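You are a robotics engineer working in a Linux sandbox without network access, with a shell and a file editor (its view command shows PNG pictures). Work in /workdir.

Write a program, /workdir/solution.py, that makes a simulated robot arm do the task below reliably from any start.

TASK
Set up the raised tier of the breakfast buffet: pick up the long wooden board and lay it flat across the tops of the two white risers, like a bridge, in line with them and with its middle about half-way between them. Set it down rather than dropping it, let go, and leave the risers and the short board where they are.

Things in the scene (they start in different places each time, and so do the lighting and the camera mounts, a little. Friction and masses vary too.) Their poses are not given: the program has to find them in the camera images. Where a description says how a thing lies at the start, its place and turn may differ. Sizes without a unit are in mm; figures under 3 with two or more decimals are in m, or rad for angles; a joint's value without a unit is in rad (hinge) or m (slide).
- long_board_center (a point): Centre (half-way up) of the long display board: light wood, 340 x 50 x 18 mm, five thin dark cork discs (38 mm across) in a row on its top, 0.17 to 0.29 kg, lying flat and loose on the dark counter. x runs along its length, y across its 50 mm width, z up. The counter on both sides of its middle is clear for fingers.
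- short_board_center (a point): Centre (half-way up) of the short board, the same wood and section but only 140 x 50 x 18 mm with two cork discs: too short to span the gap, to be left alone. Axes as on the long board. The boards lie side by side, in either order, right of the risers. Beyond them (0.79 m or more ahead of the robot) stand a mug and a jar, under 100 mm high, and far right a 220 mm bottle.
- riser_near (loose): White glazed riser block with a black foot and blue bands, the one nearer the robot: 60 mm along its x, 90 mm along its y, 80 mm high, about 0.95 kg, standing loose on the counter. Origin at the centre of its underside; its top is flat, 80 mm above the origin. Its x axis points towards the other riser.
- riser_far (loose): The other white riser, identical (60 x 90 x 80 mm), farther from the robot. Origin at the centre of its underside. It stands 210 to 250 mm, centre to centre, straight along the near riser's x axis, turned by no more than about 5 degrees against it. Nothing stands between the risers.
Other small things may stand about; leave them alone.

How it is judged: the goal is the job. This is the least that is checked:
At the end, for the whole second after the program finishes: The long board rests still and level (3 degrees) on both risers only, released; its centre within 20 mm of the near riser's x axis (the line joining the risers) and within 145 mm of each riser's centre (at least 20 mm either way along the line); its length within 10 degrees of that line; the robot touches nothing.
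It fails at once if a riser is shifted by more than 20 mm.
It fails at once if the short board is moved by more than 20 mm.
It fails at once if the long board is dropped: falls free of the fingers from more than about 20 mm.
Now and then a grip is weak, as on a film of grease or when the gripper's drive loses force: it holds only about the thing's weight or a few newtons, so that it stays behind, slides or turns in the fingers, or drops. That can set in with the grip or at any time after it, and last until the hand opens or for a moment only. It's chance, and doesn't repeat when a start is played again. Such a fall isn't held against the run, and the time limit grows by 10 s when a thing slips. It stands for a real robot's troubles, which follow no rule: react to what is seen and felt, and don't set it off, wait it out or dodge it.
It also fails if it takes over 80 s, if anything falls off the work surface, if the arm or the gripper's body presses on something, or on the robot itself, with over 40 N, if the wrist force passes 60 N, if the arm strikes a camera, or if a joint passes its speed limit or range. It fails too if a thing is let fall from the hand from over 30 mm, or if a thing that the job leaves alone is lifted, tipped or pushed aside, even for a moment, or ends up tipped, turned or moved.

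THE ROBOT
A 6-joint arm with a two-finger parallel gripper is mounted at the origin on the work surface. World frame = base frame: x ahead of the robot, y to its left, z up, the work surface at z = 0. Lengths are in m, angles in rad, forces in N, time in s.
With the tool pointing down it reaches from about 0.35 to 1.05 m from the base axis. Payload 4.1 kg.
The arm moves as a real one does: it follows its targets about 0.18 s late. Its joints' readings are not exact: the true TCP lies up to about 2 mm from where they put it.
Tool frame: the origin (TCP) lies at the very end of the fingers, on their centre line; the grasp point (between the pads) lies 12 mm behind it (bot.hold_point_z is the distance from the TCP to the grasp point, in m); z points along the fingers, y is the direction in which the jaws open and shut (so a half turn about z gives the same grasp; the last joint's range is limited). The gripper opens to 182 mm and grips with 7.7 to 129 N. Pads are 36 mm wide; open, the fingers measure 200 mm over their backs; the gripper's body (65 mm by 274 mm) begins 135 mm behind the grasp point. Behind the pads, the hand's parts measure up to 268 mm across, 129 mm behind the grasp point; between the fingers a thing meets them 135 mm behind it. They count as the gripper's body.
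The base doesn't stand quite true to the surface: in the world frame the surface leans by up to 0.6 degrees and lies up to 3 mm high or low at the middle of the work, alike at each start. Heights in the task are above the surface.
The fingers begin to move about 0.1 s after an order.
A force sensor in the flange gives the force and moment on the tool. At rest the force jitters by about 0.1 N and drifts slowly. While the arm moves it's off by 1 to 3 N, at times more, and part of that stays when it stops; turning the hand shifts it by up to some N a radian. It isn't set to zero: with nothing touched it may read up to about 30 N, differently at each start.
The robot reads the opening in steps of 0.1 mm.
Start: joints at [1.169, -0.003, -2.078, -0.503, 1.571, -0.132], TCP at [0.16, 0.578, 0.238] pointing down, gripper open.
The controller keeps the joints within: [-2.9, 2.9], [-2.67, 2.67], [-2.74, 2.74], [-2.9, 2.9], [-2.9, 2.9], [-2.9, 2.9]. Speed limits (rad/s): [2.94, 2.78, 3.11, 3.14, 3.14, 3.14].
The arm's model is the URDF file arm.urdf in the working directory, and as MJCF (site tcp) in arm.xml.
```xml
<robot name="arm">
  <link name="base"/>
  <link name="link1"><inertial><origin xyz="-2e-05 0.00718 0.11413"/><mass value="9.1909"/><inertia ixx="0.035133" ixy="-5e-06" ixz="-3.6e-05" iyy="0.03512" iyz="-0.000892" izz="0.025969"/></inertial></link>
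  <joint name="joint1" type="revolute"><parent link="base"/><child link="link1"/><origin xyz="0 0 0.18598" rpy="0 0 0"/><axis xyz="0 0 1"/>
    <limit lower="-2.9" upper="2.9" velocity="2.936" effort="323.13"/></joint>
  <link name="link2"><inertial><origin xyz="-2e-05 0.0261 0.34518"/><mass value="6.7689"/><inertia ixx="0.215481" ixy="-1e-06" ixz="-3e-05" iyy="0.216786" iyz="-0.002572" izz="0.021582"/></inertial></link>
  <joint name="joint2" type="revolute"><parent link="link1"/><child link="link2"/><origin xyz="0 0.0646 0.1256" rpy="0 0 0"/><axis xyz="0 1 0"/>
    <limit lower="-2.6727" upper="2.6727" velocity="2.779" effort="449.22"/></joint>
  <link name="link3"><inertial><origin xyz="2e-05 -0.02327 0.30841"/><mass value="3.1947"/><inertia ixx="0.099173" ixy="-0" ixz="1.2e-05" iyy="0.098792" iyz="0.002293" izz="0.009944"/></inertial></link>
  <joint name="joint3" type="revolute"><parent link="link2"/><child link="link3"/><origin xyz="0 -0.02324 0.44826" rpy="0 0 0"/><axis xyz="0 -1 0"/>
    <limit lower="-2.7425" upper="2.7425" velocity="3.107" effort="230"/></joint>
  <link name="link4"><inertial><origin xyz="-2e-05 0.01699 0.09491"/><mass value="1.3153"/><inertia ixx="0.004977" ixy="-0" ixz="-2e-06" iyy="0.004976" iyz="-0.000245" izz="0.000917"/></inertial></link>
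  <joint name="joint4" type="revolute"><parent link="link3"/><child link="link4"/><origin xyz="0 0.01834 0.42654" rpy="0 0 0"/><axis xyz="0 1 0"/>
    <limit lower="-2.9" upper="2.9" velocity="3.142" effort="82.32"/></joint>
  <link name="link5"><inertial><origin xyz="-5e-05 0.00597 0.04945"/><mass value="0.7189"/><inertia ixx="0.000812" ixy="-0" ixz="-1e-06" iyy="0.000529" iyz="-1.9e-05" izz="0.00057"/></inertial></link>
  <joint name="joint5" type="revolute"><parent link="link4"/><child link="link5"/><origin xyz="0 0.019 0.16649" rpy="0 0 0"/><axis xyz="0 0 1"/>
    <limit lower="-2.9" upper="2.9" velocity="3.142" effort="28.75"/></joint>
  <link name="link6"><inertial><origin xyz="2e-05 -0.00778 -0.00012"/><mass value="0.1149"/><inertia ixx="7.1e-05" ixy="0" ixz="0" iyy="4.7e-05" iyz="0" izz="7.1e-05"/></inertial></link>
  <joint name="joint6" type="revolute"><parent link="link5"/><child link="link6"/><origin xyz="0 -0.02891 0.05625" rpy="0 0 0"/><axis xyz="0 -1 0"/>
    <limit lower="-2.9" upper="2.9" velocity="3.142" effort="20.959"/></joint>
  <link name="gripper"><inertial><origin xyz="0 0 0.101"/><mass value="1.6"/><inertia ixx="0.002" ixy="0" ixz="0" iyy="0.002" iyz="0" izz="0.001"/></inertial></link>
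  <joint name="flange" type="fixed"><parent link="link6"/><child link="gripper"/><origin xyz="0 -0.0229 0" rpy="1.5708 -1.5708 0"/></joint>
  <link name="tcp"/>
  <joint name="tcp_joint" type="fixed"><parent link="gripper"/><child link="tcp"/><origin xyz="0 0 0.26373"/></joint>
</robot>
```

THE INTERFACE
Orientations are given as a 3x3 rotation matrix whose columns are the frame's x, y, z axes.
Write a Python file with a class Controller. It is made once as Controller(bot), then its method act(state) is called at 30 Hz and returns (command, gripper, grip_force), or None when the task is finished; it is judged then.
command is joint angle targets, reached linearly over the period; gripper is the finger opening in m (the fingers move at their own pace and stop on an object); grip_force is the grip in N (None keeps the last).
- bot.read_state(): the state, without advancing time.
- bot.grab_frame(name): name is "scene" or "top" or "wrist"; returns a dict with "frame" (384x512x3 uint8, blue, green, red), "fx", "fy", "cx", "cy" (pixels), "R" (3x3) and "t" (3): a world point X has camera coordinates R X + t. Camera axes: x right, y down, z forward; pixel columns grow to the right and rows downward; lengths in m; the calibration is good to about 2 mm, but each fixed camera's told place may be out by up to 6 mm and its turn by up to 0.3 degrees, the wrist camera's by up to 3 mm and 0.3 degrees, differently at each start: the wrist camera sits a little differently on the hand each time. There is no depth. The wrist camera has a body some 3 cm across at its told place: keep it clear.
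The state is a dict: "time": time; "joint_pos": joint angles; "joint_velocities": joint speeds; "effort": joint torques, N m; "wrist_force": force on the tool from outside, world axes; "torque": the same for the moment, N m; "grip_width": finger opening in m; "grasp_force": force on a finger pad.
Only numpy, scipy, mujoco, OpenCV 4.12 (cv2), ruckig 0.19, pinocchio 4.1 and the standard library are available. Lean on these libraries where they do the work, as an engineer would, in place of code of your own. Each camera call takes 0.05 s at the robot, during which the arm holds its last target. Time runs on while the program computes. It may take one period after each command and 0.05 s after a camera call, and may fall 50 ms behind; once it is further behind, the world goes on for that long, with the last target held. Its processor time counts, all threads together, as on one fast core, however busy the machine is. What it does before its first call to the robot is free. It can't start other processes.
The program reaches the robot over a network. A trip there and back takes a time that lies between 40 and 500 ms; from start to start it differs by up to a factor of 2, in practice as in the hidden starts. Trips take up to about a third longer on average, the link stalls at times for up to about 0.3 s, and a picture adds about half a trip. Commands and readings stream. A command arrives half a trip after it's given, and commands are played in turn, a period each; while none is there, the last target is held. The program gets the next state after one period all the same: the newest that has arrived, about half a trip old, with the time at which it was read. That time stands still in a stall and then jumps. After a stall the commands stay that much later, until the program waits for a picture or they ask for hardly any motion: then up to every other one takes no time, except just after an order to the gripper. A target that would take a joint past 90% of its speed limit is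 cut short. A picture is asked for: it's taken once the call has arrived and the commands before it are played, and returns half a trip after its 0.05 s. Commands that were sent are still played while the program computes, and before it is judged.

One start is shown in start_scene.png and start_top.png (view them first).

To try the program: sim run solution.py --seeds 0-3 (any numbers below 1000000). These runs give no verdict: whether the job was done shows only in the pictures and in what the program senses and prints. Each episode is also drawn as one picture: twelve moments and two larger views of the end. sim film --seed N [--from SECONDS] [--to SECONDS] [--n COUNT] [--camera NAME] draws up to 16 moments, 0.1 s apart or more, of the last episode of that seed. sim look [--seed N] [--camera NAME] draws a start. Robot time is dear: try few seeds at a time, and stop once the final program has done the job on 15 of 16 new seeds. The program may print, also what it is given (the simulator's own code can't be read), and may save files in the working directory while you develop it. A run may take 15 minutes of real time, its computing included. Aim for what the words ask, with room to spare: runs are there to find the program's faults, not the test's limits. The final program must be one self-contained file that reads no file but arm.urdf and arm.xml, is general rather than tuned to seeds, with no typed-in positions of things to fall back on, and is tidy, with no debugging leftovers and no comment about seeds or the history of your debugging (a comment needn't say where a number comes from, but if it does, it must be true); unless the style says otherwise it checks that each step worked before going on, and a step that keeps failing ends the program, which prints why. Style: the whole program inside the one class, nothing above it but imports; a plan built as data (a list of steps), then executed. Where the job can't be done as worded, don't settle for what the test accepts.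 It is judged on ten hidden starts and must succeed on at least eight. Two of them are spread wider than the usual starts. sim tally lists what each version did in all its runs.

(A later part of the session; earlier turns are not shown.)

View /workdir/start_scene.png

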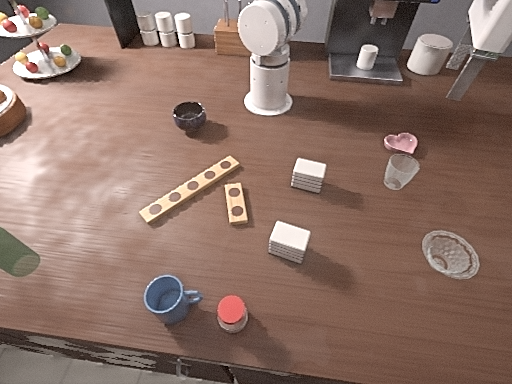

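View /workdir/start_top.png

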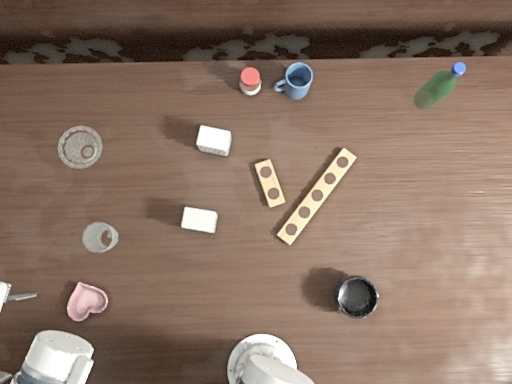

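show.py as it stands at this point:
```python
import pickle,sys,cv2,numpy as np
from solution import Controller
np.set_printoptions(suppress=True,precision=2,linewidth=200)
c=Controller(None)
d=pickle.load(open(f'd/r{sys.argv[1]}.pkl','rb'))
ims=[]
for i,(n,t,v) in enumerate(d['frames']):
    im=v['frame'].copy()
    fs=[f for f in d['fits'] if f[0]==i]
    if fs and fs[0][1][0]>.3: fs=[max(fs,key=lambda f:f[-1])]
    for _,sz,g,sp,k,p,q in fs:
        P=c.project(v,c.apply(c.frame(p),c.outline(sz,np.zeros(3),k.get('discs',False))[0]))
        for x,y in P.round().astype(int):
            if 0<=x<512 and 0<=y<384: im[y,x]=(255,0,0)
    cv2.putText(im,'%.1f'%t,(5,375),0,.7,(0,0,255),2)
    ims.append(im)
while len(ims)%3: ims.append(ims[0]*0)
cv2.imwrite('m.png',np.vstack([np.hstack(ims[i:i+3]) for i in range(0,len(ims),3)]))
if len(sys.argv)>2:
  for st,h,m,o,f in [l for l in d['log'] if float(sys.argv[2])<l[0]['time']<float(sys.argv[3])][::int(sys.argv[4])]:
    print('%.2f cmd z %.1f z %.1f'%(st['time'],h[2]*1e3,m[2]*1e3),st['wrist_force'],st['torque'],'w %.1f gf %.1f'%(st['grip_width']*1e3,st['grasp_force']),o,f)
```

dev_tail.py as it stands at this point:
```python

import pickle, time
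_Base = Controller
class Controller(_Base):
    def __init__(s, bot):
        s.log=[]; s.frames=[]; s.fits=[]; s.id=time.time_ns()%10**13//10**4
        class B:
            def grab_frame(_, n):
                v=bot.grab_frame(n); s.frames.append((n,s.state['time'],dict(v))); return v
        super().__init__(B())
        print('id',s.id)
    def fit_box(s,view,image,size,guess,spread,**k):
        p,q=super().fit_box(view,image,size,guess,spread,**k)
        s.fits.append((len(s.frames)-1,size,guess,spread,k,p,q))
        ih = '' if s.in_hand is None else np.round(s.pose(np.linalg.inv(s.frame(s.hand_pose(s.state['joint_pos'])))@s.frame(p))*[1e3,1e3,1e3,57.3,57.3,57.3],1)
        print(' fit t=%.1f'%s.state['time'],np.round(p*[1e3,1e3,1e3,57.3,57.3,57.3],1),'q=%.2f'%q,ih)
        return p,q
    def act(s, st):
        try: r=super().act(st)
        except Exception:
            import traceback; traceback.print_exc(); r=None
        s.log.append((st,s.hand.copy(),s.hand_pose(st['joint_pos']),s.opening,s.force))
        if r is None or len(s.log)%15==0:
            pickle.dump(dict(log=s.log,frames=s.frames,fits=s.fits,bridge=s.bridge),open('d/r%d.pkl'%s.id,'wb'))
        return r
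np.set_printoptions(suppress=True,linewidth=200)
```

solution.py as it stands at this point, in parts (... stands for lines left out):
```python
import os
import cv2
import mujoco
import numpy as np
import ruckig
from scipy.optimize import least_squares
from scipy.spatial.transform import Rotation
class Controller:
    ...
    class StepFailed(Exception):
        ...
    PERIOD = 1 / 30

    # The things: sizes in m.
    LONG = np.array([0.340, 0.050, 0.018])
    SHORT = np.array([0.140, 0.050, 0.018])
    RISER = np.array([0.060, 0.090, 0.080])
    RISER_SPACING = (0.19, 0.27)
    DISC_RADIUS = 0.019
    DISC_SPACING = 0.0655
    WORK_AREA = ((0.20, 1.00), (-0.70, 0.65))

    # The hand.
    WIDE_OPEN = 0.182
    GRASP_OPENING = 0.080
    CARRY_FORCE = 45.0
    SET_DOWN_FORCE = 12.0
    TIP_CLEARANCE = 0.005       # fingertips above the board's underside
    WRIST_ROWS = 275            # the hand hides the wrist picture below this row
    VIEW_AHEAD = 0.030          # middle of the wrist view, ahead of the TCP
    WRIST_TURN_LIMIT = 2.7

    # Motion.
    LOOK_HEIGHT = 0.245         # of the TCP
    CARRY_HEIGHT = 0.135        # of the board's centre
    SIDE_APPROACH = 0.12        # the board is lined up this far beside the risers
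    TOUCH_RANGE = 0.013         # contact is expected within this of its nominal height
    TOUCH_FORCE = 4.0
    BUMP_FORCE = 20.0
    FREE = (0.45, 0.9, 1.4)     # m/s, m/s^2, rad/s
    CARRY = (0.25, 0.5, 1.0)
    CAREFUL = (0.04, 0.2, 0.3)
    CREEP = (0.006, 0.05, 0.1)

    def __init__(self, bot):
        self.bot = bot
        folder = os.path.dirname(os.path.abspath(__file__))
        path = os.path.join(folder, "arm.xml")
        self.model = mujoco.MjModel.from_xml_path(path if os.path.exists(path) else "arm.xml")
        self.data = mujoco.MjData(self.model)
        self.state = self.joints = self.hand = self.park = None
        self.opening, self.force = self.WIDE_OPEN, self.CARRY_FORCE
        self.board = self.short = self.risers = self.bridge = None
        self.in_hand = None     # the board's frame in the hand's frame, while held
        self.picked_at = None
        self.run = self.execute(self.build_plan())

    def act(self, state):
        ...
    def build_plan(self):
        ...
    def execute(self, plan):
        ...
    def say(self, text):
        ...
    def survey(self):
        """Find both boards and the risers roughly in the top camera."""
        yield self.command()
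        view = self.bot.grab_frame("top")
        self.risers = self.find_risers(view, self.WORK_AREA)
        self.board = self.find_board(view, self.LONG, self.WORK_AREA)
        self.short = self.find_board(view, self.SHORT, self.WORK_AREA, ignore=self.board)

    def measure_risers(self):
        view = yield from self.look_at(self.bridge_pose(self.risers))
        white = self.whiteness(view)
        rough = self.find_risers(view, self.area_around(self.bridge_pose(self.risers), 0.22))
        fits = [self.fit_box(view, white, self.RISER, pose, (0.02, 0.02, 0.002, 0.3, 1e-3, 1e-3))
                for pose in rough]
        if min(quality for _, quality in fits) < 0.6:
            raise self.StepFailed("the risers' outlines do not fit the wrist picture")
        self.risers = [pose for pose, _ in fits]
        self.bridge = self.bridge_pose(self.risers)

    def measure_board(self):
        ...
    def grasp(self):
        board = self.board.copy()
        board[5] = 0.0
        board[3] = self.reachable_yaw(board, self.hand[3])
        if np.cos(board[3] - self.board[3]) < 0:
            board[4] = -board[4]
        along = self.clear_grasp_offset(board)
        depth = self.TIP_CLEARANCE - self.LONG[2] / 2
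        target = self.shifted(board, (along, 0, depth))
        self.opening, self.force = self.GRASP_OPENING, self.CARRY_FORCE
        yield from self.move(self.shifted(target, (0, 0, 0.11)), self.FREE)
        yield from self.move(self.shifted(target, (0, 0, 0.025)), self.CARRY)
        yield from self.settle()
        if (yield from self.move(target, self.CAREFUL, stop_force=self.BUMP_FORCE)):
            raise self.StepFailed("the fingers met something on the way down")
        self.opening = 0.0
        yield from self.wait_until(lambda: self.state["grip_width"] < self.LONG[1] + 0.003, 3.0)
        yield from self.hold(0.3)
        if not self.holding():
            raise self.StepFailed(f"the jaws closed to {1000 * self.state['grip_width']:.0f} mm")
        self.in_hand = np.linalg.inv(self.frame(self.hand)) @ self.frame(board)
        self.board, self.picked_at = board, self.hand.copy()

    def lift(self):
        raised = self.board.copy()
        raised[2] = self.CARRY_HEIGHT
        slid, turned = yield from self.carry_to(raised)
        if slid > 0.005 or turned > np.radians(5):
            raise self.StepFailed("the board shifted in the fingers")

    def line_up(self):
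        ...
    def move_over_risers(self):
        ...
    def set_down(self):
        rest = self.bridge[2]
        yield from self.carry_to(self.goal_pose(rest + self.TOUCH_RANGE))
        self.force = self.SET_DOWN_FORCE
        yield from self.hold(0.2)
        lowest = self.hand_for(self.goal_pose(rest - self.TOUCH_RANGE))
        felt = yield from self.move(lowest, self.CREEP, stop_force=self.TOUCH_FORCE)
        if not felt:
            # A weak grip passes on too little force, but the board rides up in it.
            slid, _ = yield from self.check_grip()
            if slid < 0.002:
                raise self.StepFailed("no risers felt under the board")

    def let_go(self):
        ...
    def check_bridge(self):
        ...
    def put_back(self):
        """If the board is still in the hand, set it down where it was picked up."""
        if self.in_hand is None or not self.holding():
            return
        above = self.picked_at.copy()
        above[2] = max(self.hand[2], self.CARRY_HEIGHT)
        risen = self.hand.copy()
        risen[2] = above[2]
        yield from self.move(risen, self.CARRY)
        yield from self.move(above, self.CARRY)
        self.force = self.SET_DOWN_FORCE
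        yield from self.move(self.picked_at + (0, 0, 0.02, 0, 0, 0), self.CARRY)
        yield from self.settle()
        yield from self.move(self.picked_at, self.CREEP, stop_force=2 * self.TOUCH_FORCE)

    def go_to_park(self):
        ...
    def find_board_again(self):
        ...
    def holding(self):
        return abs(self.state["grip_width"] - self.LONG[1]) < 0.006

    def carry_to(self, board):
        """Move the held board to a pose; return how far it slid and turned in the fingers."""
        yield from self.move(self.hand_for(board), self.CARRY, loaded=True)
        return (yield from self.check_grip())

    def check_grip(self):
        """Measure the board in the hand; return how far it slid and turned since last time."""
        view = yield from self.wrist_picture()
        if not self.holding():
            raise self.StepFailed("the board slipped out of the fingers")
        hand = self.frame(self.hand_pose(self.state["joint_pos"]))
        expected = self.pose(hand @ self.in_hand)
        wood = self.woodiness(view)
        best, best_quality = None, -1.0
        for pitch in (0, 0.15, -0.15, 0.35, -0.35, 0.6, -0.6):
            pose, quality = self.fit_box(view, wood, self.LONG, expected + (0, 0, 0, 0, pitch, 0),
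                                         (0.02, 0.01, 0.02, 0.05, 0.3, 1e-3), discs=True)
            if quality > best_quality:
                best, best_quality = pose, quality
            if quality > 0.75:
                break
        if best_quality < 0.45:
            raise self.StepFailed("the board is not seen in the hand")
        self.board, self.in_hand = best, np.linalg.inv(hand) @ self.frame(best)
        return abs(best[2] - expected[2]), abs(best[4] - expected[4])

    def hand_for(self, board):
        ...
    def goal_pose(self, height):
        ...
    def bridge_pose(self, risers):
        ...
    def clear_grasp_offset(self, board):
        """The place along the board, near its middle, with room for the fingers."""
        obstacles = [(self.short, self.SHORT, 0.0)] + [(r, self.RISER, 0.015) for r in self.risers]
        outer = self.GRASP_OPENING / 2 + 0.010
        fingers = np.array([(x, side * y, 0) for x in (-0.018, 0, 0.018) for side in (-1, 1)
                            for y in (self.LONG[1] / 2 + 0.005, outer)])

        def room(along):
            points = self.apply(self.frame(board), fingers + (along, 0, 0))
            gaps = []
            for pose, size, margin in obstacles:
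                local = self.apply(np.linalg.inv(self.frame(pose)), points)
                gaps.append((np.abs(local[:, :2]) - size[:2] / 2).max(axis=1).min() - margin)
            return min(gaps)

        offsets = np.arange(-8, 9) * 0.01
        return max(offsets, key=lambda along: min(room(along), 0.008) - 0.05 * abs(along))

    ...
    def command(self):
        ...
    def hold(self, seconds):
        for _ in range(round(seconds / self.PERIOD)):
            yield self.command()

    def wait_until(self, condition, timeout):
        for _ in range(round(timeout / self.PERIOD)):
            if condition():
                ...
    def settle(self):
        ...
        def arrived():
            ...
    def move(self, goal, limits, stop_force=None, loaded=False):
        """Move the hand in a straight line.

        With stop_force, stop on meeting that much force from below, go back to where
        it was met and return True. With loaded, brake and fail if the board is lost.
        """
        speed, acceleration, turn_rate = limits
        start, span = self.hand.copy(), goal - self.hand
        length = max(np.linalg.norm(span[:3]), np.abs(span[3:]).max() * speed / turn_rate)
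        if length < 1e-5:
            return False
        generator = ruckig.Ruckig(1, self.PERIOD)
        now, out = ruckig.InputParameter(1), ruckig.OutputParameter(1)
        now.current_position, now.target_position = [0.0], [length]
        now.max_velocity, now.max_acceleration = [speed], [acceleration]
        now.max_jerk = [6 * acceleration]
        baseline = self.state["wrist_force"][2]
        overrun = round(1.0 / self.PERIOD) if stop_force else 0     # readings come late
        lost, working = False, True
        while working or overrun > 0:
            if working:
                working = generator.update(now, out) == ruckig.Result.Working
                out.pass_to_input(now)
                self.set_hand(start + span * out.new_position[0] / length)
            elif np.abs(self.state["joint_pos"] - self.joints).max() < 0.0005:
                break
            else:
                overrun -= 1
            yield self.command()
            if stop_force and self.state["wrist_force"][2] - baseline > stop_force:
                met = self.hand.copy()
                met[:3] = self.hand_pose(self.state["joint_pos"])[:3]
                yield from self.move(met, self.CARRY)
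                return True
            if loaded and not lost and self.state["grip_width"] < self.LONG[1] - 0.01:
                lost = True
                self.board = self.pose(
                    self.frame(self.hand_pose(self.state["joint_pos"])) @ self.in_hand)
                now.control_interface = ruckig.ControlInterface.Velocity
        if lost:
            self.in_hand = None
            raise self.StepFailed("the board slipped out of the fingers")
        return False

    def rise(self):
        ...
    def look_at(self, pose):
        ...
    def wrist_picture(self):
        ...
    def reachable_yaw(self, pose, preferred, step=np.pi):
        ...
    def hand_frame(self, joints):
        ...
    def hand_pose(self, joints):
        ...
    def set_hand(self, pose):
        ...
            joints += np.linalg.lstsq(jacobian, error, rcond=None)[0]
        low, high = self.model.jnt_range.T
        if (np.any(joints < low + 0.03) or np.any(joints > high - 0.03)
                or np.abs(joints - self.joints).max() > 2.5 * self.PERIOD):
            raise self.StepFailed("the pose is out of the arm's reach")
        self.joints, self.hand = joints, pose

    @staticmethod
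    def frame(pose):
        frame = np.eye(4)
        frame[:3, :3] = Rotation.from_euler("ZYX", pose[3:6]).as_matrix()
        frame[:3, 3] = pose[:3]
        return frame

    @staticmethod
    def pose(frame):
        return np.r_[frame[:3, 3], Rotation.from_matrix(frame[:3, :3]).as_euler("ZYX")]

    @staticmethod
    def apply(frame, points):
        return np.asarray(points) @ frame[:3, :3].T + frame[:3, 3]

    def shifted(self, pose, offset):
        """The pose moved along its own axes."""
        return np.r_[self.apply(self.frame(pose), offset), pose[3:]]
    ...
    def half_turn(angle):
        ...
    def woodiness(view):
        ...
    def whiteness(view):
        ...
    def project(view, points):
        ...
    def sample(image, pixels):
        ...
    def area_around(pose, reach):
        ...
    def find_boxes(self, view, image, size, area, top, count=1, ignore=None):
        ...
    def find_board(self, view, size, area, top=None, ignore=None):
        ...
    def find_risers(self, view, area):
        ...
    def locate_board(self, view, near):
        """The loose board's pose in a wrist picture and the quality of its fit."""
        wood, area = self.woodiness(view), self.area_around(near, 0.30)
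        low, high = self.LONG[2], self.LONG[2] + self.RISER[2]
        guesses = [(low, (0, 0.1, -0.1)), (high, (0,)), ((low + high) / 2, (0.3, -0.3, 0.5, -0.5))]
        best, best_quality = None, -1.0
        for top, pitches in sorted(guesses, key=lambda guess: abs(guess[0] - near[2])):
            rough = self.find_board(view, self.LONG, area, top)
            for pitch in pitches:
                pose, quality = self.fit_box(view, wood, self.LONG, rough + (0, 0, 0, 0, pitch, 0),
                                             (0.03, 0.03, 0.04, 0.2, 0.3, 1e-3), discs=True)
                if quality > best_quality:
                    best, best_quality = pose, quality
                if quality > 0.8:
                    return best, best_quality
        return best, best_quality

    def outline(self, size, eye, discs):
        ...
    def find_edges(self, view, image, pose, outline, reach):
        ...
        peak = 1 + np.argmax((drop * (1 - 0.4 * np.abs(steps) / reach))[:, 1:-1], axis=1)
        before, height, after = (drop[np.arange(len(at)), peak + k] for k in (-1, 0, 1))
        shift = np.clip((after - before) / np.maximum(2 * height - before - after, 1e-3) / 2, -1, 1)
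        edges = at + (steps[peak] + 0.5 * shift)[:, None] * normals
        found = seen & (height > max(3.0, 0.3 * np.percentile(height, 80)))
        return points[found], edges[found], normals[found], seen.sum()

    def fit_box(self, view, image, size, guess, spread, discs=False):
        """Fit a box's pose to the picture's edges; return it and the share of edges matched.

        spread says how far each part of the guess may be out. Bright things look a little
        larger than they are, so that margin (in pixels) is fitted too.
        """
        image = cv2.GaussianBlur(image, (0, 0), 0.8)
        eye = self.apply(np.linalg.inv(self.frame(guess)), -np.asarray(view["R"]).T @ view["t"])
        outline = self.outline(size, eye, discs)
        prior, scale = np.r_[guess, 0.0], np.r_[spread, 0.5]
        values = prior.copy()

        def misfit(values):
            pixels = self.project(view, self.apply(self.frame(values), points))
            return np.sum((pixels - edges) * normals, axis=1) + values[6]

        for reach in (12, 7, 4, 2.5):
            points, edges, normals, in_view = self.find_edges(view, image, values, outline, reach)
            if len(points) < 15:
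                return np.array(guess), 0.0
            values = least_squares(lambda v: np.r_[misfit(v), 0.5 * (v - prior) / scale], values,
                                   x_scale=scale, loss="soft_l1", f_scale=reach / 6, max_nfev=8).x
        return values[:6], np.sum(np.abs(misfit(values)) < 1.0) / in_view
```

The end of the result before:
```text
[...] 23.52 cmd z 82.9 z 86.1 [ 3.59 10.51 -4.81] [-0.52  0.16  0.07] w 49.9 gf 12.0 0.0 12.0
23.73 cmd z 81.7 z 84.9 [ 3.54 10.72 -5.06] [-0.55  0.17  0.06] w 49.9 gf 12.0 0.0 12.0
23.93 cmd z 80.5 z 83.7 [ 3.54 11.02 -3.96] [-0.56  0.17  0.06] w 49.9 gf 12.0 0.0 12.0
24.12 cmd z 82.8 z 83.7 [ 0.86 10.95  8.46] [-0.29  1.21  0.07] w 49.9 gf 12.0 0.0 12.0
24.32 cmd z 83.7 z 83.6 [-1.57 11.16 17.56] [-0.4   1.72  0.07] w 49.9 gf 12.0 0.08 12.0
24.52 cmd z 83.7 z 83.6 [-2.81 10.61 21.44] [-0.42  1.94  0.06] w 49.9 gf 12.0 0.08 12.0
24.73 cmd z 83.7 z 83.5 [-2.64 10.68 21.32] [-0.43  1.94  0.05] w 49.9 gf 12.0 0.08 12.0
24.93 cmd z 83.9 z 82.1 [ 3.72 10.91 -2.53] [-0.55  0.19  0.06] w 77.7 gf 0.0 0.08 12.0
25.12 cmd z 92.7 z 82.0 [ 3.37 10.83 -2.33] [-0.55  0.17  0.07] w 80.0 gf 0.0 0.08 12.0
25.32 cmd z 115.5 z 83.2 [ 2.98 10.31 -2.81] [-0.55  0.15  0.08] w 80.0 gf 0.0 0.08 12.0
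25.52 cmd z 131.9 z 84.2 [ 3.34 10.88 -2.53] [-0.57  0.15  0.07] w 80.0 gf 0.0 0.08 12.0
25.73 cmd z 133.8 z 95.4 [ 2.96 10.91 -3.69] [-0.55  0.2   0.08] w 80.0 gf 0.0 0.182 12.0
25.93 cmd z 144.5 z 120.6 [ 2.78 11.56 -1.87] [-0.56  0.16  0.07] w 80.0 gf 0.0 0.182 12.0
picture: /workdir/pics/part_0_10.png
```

```bash
cd /workdir; python3 show.py 365698164 13 25 5; cat > c2.py <<'E'
import pickle,sys,cv2,numpy as np
from solution import Controller
np.set_printoptions(suppress=True,precision=2,linewidth=200)
c=Controller(None)
rows=[]
for id in (365713697,365698164):
  d=pickle.load(open(f'd/r{id}.pkl','rb'))
  for n,t,v in d['frames'][1:]:
    st=[l[0] for l in d['log'] if l[0]['time']>t+.3][0]
    H=c.hand_frame(st['joint_pos']); C=np.eye(4);C[:3,:3]=v['R'].T;C[:3,3]=-v['R'].T@v['t']
    print(t,(np.linalg.inv(H)@C)[:3,3]*1e3)
  rows.append(np.hstack([cv2.resize(f[2]['frame'][:290,180:310],None,fx=3,fy=3,interpolation=cv2.INTER_CUBIC) for f in d['frames'][3:7]]))
cv2.imwrite('m.png',np.vstack(rows))
E
python3 c2.py
```

View /workdir/m.png

```text
13.02 cmd z 122.6 z 23.0 [-6.84 -2.28 -8.35] [-0.06 -0.05  0.07] w 49.8 gf 45.0 0.0 45.0
13.18 cmd z 130.6 z 50.2 [-9.46 -2.72 -8.62] [-0.02  0.07  0.07] w 49.8 gf 45.0 0.0 45.0
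13.35 cmd z 131.0 z 84.6 [-8.33 -2.95 -7.81] [-0.04 -0.01  0.08] w 49.8 gf 45.0 0.0 45.0
13.52 cmd z 131.0 z 111.0 [-7.41 -1.85 -6.91] [-0.04  0.    0.08] w 49.8 gf 45.0 0.0 45.0
14.25 cmd z 131.0 z 130.5 [-8.04 -1.64 -8.02] [-0.01  0.    0.07] w 49.8 gf 45.0 0.0 45.0
14.42 cmd z 131.0 z 130.8 [-7.56 -1.93 -8.64] [-0.04  0.02  0.07] w 49.8 gf 45.0 0.0 45.0
14.58 cmd z 131.0 z 130.9 [-7.73 -2.21 -8.22] [-0.03  0.02  0.07] w 49.8 gf 45.0 0.0 45.0
14.75 cmd z 130.9 z 131.0 [-7.72 -2.34 -8.18] [-0.03  0.02  0.08] w 49.8 gf 45.0 0.0 45.0
14.92 cmd z 130.8 z 132.4 [-7.56 -2.53 -8.53] [-0.11  0.07  0.06] w 49.8 gf 45.0 0.0 45.0
15.08 cmd z 130.7 z 134.8 [-7.4  -2.05 -8.33] [-0.2  -0.07  0.08] w 49.8 gf 45.0 0.0 45.0
15.25 cmd z 130.6 z 130.9 [-7.9  -3.29 -9.03] [-0.09  0.08  0.08] w 49.8 gf 45.0 0.0 45.0
15.42 cmd z 130.5 z 130.6 [-8.29 -2.73 -8.57] [-0.07 -0.01  0.11] w 49.8 gf 45.0 0.0 45.0
15.58 cmd z 130.4 z 130.8 [-8.57 -2.66 -7.14] [-0.05 -0.01  0.11] w 49.8 gf 45.0 0.0 45.0
15.75 cmd z 130.3 z 130.7 [-8.61 -3.18 -6.48] [-0.05 -0.02  0.13] w 49.8 gf 45.0 0.0 45.0
15.92 cmd z 130.2 z 130.6 [-7.2  -4.09 -8.17] [-0.05 -0.02  0.12] w 49.8 gf 45.0 0.0 45.0
16.08 cmd z 130.2 z 130.5 [-7.47 -2.38 -7.55] [-0.05 -0.02  0.14] w 49.8 gf 45.0 0.0 45.0
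16.25 cmd z 130.2 z 130.3 [-6.55 -3.44 -7.56] [-0.03 -0.04  0.14] w 49.8 gf 45.0 0.0 45.0
16.42 cmd z 130.2 z 130.7 [-7.13 -1.66 -7.07] [ 0.06 -0.03  0.15] w 49.8 gf 45.0 0.0 45.0
16.58 cmd z 130.2 z 129.6 [-6.72 -2.43 -8.29] [ 0.08 -0.03  0.15] w 49.8 gf 45.0 0.0 45.0
16.75 cmd z 130.2 z 128.7 [-7.62 -3.44 -8.39] [ 0.05 -0.05  0.17] w 49.8 gf 45.0 0.0 45.0
17.49 cmd z 130.1 z 130.1 [-7.   -4.25 -7.69] [-0.06 -0.05  0.15] w 49.8 gf 45.0 0.0 45.0
17.66 cmd z 129.8 z 130.1 [-7.17 -4.24 -7.48] [-0.05 -0.06  0.16] w 49.8 gf 45.0 0.0 45.0
17.82 cmd z 129.1 z 130.2 [-7.51 -3.96 -7.67] [-0.05 -0.06  0.16] w 49.8 gf 45.0 0.0 45.0
17.99 cmd z 128.3 z 130.1 [-7.45 -4.46 -7.16] [-0.12 -0.01  0.15] w 49.8 gf 45.0 0.0 45.0
18.16 cmd z 127.6 z 130.3 [-8.61 -4.84 -8.1 ] [-0.16  0.01  0.15] w 49.8 gf 45.0 0.0 45.0
18.32 cmd z 127.3 z 129.5 [-8.13 -4.37 -7.45] [-0.13 -0.02  0.15] w 49.8 gf 45.0 0.0 45.0
18.49 cmd z 127.2 z 128.3 [-7.62 -4.21 -8.  ] [-0.04 -0.05  0.16] w 49.8 gf 45.0 0.0 45.0
18.66 cmd z 127.2 z 127.6 [-7.04 -3.92 -7.84] [ 0.08 -0.09  0.15] w 49.8 gf 45.0 0.0 45.0
18.82 cmd z 127.2 z 127.9 [-6.71 -3.84 -8.05] [ 0.06 -0.08  0.16] w 49.8 gf 45.0 0.0 45.0
19.57 cmd z 126.0 z 127.1 [-6.89 -4.42 -7.51] [-0.03 -0.01  0.15] w 49.8 gf 45.0 0.0 45.0
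19.73 cmd z 115.6 z 127.1 [-7.15 -4.29 -7.5 ] [-0.03 -0.03  0.14] w 49.8 gf 45.0 0.0 45.0
19.90 cmd z 100.5 z 127.1 [-6.88 -4.4  -7.72] [-0.02 -0.02  0.15] w 49.8 gf 45.0 0.0 45.0
20.07 cmd z 93.7 z 126.3 [-6.76 -4.26 -7.03] [-0.02 -0.03  0.14] w 49.8 gf 45.0 0.0 45.0
20.23 cmd z 93.5 z 121.8 [-6.41 -3.87 -6.92] [-0.   -0.05  0.16] w 49.8 gf 45.0 0.0 45.0
20.40 cmd z 93.5 z 106.9 [-7.41 -3.11 -7.42] [-0.02 -0.02  0.16] w 49.8 gf 45.0 0.0 45.0
21.13 cmd z 93.5 z 93.5 [-6.7  -4.04 -7.7 ] [-0.03 -0.02  0.14] w 49.8 gf 45.0 0.0 12.0
21.30 cmd z 93.5 z 93.6 [-6.67 -3.85 -7.67] [-0.03 -0.03  0.15] w 49.8 gf 45.0 0.0 12.0
21.47 cmd z 93.2 z 93.5 [-6.78 -3.8  -7.66] [-0.02 -0.02  0.14] w 49.8 gf 45.0 0.0 12.0
21.63 cmd z 92.3 z 93.5 [-6.72 -3.86 -7.75] [-0.03 -0.03  0.14] w 49.9 gf 12.0 0.0 12.0
21.80 cmd z 91.3 z 93.5 [-6.46 -3.81 -5.84] [-0.06 -0.08  0.17] w 49.9 gf 12.0 0.0 12.0
21.97 cmd z 90.3 z 93.5 [-7.17 -4.36 -6.75] [-0.16  0.09  0.15] w 49.9 gf 12.0 0.0 12.0
22.13 cmd z 89.3 z 93.8 [-7.1  -4.26 -4.13] [-0.26  0.11  0.13] w 49.9 gf 12.0 0.0 12.0
22.30 cmd z 88.3 z 92.2 [-6.57 -3.13 -4.82] [ 0.17 -0.23  0.15] w 49.9 gf 12.0 0.0 12.0
22.47 cmd z 87.3 z 90.6 [-6.38 -2.91 -4.18] [ 0.17 -0.16  0.15] w 49.9 gf 12.0 0.0 12.0
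22.63 cmd z 86.3 z 89.6 [-6.57 -3.45 -3.75] [ 0.09 -0.12  0.15] w 49.9 gf 12.0 0.0 12.0
22.80 cmd z 85.3 z 88.6 [-6.97 -3.91 -3.84] [ 0.06 -0.12  0.15] w 49.9 gf 12.0 0.0 12.0
22.97 cmd z 84.3 z 87.6 [-7.27 -2.66 -4.57] [ 0.24 -0.11  0.18] w 49.9 gf 12.0 0.0 12.0
23.13 cmd z 83.3 z 86.6 [-7.07 -3.62 -3.86] [ 0.17 -0.18  0.18] w 49.9 gf 12.0 0.0 12.0
23.30 cmd z 82.3 z 85.6 [-6.58 -2.98 -4.08] [ 0.22 -0.2   0.18] w 49.9 gf 12.0 0.0 12.0
23.47 cmd z 81.3 z 84.6 [-6.5  -2.57 -4.24] [ 0.23 -0.22  0.16] w 49.9 gf 12.0 0.0 12.0
23.63 cmd z 80.3 z 83.6 [-6.56 -3.26 -4.21] [ 0.26 -0.23  0.16] w 49.9 gf 12.0 0.0 12.0
23.80 cmd z 79.3 z 82.6 [-6.57 -3.07 -4.48] [ 0.27 -0.25  0.16] w 49.9 gf 12.0 0.0 12.0
23.97 cmd z 78.3 z 81.6 [-6.78 -3.41 -4.39] [ 0.27 -0.25  0.17] w 49.9 gf 12.0 0.0 12.0
24.13 cmd z 77.3 z 80.5 [-6.74 -3.5  -4.29] [ 0.25 -0.22  0.17] w 49.9 gf 12.0 0.0 12.0
24.30 cmd z 76.3 z 79.6 [-6.52 -3.15 -4.09] [ 0.25 -0.23  0.16] w 49.9 gf 12.0 0.0 12.0
24.47 cmd z 75.3 z 78.6 [-6.06 -3.23 -4.15] [ 0.24 -0.22  0.15] w 49.9 gf 12.0 0.0 12.0
24.63 cmd z 74.3 z 77.6 [-6.07 -3.44 -4.06] [ 0.24 -0.21  0.15] w 49.9 gf 12.0 0.0 12.0
24.80 cmd z 76.0 z 76.6 [-6.67 -3.05 -3.55] [ 0.25 -0.21  0.16] w 49.9 gf 12.0 0.0 12.0
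24.97 cmd z 77.4 z 75.6 [-7.28 -2.98 -3.93] [ 0.25 -0.2   0.17] w 49.9 gf 12.0 0.0 12.0
3.3 [ 82.41  -5.66 242.8 ]
6.3083 [ 83.35  -5.53 243.35]
14.3 [ 84.64  -5.26 241.65]
17.7333 [ 83.5   -6.97 243.38]
20.0 [ 83.1  -5.8 243.4]
21.8083 [ 83.58  -5.69 243.42]
28.275 [ 83.56  -6.58 242.68]
3.3083 [ 82.58  -5.92 243.06]
5.95 [ 83.13  -6.25 242.92]
13.65 [ 83.22  -6.23 241.83]
16.75 [ 83.18  -6.15 242.91]
18.8583 [ 83.18  -5.98 243.68]
20.5333 [ 83.4   -5.75 243.24]
27.7333 [ 83.28  -6.09 242.67]
```

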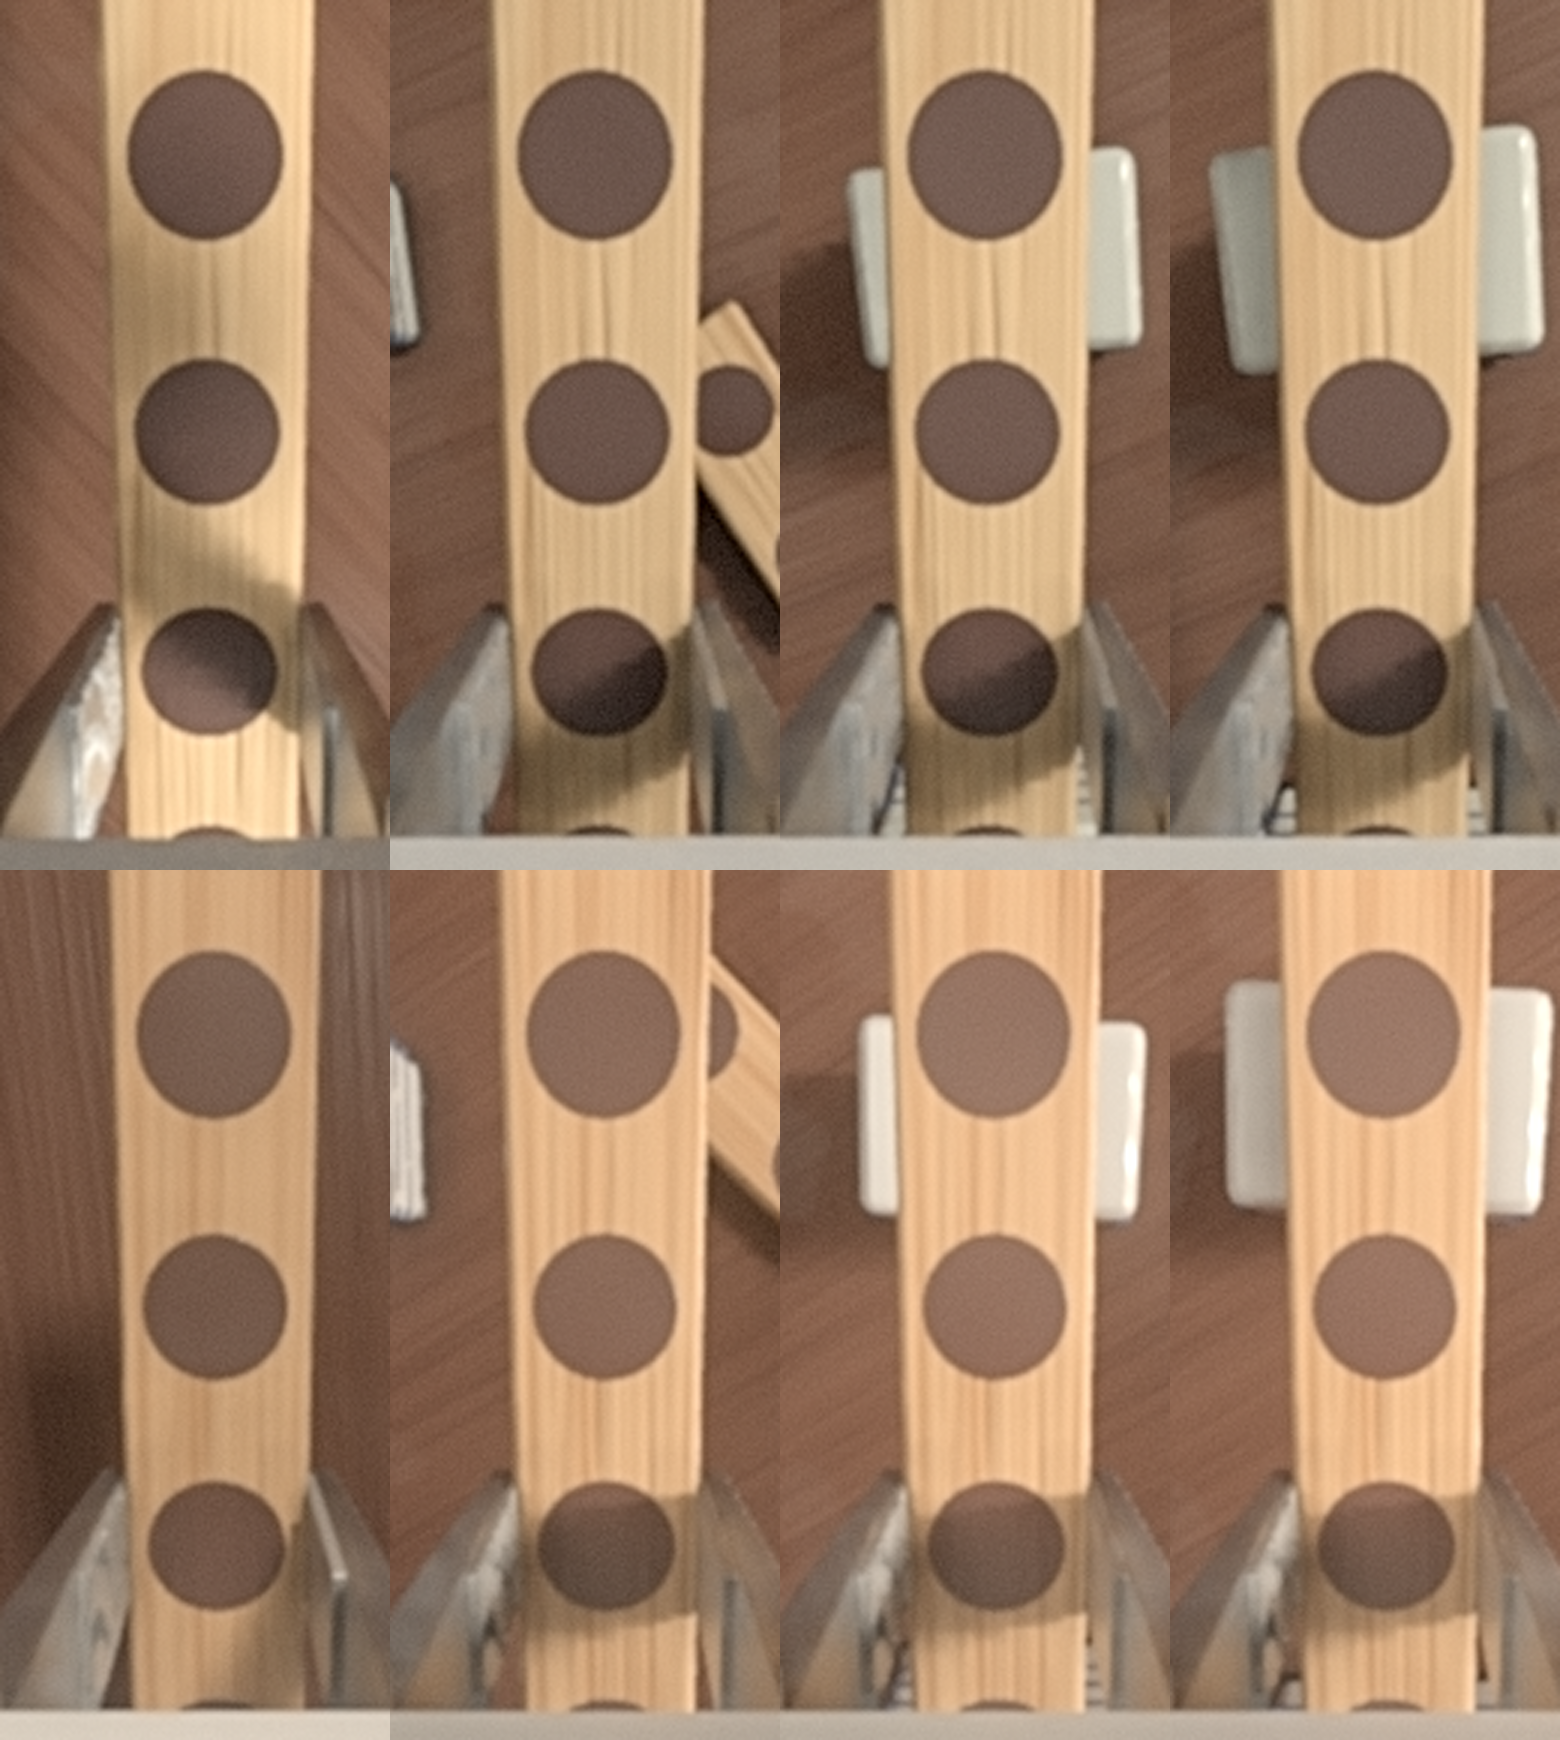

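```bash
cd /workdir; python3 - <<'E'
s=open('solution.py').read()
def rep(a,b,n=1):
    global s
    assert s.count(a)==n,(a,s.count(a))
    s=s.replace(a,b)
rep("DISC_SPACING = 0.0655","DISC_SPACING = 0.0652")
rep('''    CARRY_FORCE = 45.0
    SET_DOWN_FORCE = 12.0
    TIP_CLEARANCE = 0.005 ''','''    GRIP_FORCE = 55.0
    TIGHT_FORCE = 110.0         # once the board has been seen to slide
    TIP_CLEARANCE = 0.007 ''')
rep('''    TOUCH_RANGE = 0.013         # contact is expected within this of its nominal height
    TOUCH_FORCE = 4.0
    BUMP_FORCE = 20.0
''','''    TOUCH_RANGE = 0.011         # contact is expected within this of its nominal height
    TOUCH_FORCE = 3.0
    BUMP_FORCE = 8.0
''')
rep("CREEP = (0.006, 0.05, 0.1)","CREEP = (0.0035, 0.05, 0.1)")
rep("self.CARRY_FORCE","self.GRIP_FORCE",2)
rep("        self.picked_at = None\n","        self.picked_at = None   # the hand's pose when it gripped\n        self.mount = None       # the hand's frame in the wrist camera's frame\n")
rep('''        white = self.whiteness(view)
''','')
rep("self.fit_box(view, white, self.RISER","self.fit_box(view, self.RISER")
rep('''        target = self.shifted(board, (along, 0, depth))
''','''        target = self.shifted(board, (along, 0, depth))
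        # A board seen too low must not draw the fingertips into the counter.
        target[2] = max(target[2], self.TIP_CLEARANCE + self.PAD_WIDTH / 2 * abs(np.sin(board[4])))
''')
rep("    GRIP_FORCE = 55.0\n","    PAD_WIDTH = 0.036\n    GRIP_FORCE = 55.0\n")
rep('''        if (yield from self.move(target, self.CAREFUL, stop_force=self.BUMP_FORCE)):
            raise self.StepFailed("the fingers met something on the way down")
''','''        if (yield from self.move(self.shifted(target, (0, 0, 0.003)), self.CAREFUL,
                                 stop_force=self.BUMP_FORCE)):
            raise self.StepFailed("the fingers met something on the way down")
        if (yield from self.move(target, self.CREEP, stop_force=self.BUMP_FORCE)):
            yield from self.move(self.shifted(self.hand, (0, 0, 0.002)), self.CAREFUL)
''')
rep('''        self.force = self.SET_DOWN_FORCE
        yield from self.hold(0.2)
''','')
rep('''        self.force = self.SET_DOWN_FORCE
        yield from self.move(self.picked_at + (0, 0, 0.02, 0, 0, 0), self.CARRY)
''','''        yield from self.move(self.picked_at + (0, 0, self.TOUCH_RANGE, 0, 0, 0), self.CARRY)
''')
rep("stop_force=2 * self.TOUCH_FORCE","stop_force=self.BUMP_FORCE")
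rep('''        return abs(self.state["grip_width"] - self.LONG[1]) < 0.006
''','''        return (abs(self.state["grip_width"] - self.LONG[1]) < 0.006
                and self.state["grasp_force"] > 0.2)
''')
rep('''        hand = self.frame(self.hand_pose(self.state["joint_pos"]))
        expected = self.pose(hand @ self.in_hand)
        wood = self.woodiness(view)
''','''        hand = self.camera_frame(view) @ self.mount
        expected = self.pose(hand @ self.in_hand)
''')
rep("self.fit_box(view, wood, self.LONG","self.fit_box(view, self.LONG",2)
rep("if quality > 0.75:","if quality > 0.7:")
rep('''        return abs(best[2] - expected[2]), abs(best[4] - expected[4])
''','''        slid, turned = abs(best[2] - expected[2]), abs(best[4] - expected[4])
        shifted = slid > 0.004 or turned > np.radians(3)
        if shifted:
            self.say(f"the board slid {1000 * slid:.0f} mm and turned {np.degrees(turned):.0f} deg")
            self.force = self.TIGHT_FORCE
        return shifted
''')
rep("return how far it slid and turned since last time","return whether it has shifted since last time")
rep("return how far it slid and turned in the fingers","return whether it shifted in the fingers")
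rep('''        slid, turned = yield from self.carry_to(raised)
        if slid > 0.005 or turned > np.radians(5):
''','''        if (yield from self.carry_to(raised)):
''')
rep('''            slid, _ = yield from self.check_grip()
            if slid < 0.002:
''','''            yield from self.check_grip()
            if self.board[2] < rest - self.TOUCH_RANGE / 2:
''')
rep('''        yield self.command()
        return view
''','''        yield self.command()
        if self.mount is None:
            self.mount = (np.linalg.inv(self.camera_frame(view))
                          @ self.hand_frame(self.state["joint_pos"]))
        return view
''')
rep('''    @staticmethod
    def project(view''','''    @staticmethod
    def camera_frame(view):
        return np.linalg.inv(np.vstack([np.column_stack([view["R"], view["t"]]), (0, 0, 0, 1)]))

    @staticmethod
    def project(view''')
rep("wood, area = self.woodiness(view), self.area_around(near, 0.30)","area = self.area_around(near, 0.30)")
rep("def fit_box(self, view, image, size","def fit_box(self, view, size")
rep('''        image = cv2.GaussianBlur(image, (0, 0), 0.8)
        eye = self.apply(np.linalg.inv(self.frame(guess)), -np.asarray(view["R"]).T @ view["t"])
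''','''        image = cv2.GaussianBlur(view["frame"][..., 1].astype(np.float32), (0, 0), 0.8)
        eye = (np.linalg.inv(self.frame(guess)) @ self.camera_frame(view))[:3, 3]
''')
rep("for x in (-0.018, 0, 0.018) for side in (-1, 1)","for x in np.array([-0.5, 0, 0.5]) * self.PAD_WIDTH\n                            for side in (-1, 1)")
rep('''if loaded and not lost and self.state["grip_width"] < self.LONG[1] - 0.01:''','''if loaded and not lost and self.state["grip_width"] < self.LONG[1] - 0.006:''')
open('solution.py','w').write(s)
s=open('dev_tail.py').read()
s=s.replace("view,image,size","view,size").replace("s.frame(s.hand_pose(s.state['joint_pos']))","s.camera_frame(view)@s.mount")
open('dev_tail.py','w').write(s)
E
cat > refit.py <<'E'
import pickle,sys,cv2,numpy as np,glob
from solution import Controller
np.set_printoptions(suppress=True,precision=1,linewidth=200)
c=Controller(None)
for f in sorted(glob.glob('d/r*.pkl')):
  d=pickle.load(open(f,'rb')); print(f); C0=None
  for i,sz,g,sp,k,p,q in d['fits']:
    v=dict(d['frames'][i][2]); v['frame']=v['frame'][:275]
    p2,q2=c.fit_box(v,sz,g,sp[:5]+(1e-3,),**k)
    if i==3: C0=np.linalg.inv(c.frame(p2))@c.camera_frame(v)
    S=[1e3,1e3,1e3,57.3,57.3,57.3]
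    print(' ',i,p2*S,round(q2,2), c.pose(C0@np.linalg.inv(c.camera_frame(v))@c.frame(p2))*S if 2<i<7 else '')
E
python3 refit.py
```

```text
d/r355242057.pkl
  1 [383.4 393.1  40.  -20.4  -0.    0. ] 1.0 
  1 [610.1 310.3  39.9 -23.4   0.   -0. ] 1.0 
  2 [ 409.8 -260.8    7.7  -67.7    0.3   -0. ] 1.0 
  3 [ 410.1 -259.2  136.2  -67.7    0.8    0. ] 0.89 [ 0.  0.  0. -0.  0.  0.]
  4 [456.  238.7 135.8 -20.1  -0.2  -0. ] 0.88 [ 0.  -0.1 -0.2  0.1  0.2 -0.1]
  5 [497.3 351.5 135.3 -20.1  -0.2  -0. ] 0.74 [ 0.  -0.1 -0.3  0.1  0.1 -0.1]
  6 [496.  353.4 101.5 -20.2   0.3  -0. ] 0.74 [-0.  -0.  -0.3  0.   0.  -0.1]
  7 [498.8 354.   90.  -20.2   0.5  -0. ] 0.83 
d/r365698164.pkl
  1 [425.4 333.6  39.9 -31.7  -0.   -0. ] 1.0 
  1 [632.3 205.8  39.9 -33.3   0.   -0. ] 1.0 
  2 [ 534.6 -193.3    8.8   85.6    0.4   -0. ] 1.0 
  3 [ 531.7 -192.   136.   -94.6    0.3   -0. ] 0.81 [-0.  0.  0. -0.  0.  0.]
  4 [466.2 167.6 137.3 -31.9   0.4   0. ] 0.79 [-0.  -0.1  0.7 -0.   0.2 -0.1]
  5 [529.8 270.1 135.2 -31.8  -0.4   0. ] 0.65 [-0.  -0.1  0.6 -0.   0.3 -0.2]
  6 [529.1 269.6 101.1 -31.7  -0.2  -0.1] 0.66 [ 0.  -0.2  0.7 -0.   0.4 -0.2]
  7 [529.  268.4  90.1 -31.7   0.2  -0. ] 0.86 
d/r365701491.pkl
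  1 [376.7 229.3  40.1  11.2  -0.   -0. ] 1.0 
  1 [589.8 270.8  39.7   8.6  -0.   -0. ] 1.0 
  2 [ 460.  -145.2    8.9  -50.8   -0.1   -0. ] 1.0 
  3 [ 458.5 -145.1  135.8  -50.9    0.4   -0. ] 0.8 [0. 0. 0. 0. 0. 0.]
  4 [507.1 132.  136.4  10.9  -0.4  -0. ] 0.77 [ 0.  -0.1 -0.  -0.  -0.2 -0. ]
  5 [483.7 251.1 134.   11.   -0.5   0. ] 0.69 [ 0.  -0.1 -0.1 -0.  -0.2 -0.2]
  6 [484.1 250.  101.3  11.   -0.6  -0. ] 0.69 [ 0.  -0.1 -0.1 -0.1 -0.1 -0.1]
  7 [486.3 250.1  89.8  10.9   0.   -0. ] 0.84 
d/r365713697.pkl
  1 [439.2 181.   40.  -22.6   0.    0. ] 1.0 
  1 [648.1  91.4  39.7 -18.7   0.   -0. ] 1.0 
  2 [ 437.9 -386.8    7.1   46.6    0.7   -0. ] 1.0 
  3 [ 438.2 -385.5  135.3   46.6    0.4    0. ] 0.65 [ 0.  0.  0. -0.  0. -0.]
  4 [494.1  24.6 137.6 -23.5   1.1  -0. ] 0.65 [-0.   0.1  1.2 -0.   0.6  0.1]
  5 [544.  137.5 135.1 -23.3   0.8   0. ] 0.57 [-0.   0.2  1.4 -0.1  0.9 -0. ]
  6 [544.7 135.9 100.2 -23.4  -0.1  -0. ] 0.61 [-0.1  0.2  1.3 -0.1  0.7  0.1]
  7 [546.2 136.2  89.2 -23.2   0.2  -0. ] 0.86 
d/r368818789.pkl
  1 [478.1  71.4  40.   -5.9   0.   -0. ] 1.0 
  1 [697.3  48.3  40.2  -6.7  -0.    0. ] 1.0 
  2 [ 571.1 -377.4    8.4   34.7    0.7   -0. ] 1.0 
  3 [ 569.7 -377.   136.1   34.4    0.1    0. ] 0.88 [-0.  0.  0.  0.  0. -0.]
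  4 [575.8 -61.3 137.2  -6.1   0.1  -0. ] 0.74 [-0.  -0.4  0.7  0.   0.3  0.1]
  5 [587.9  59.9 135.   -5.9   0.2  -0. ] 0.63 [-0.  -0.6  0.1  0.1 -0.2  0.1]
  6 [588.4  60.  102.9  -6.    0.2   0. ] 0.65 [-0.  -0.5  0.4  0.1  0.   0.1]
  7 [590.7  60.   89.5  -6.    0.6  -0. ] 0.83
```

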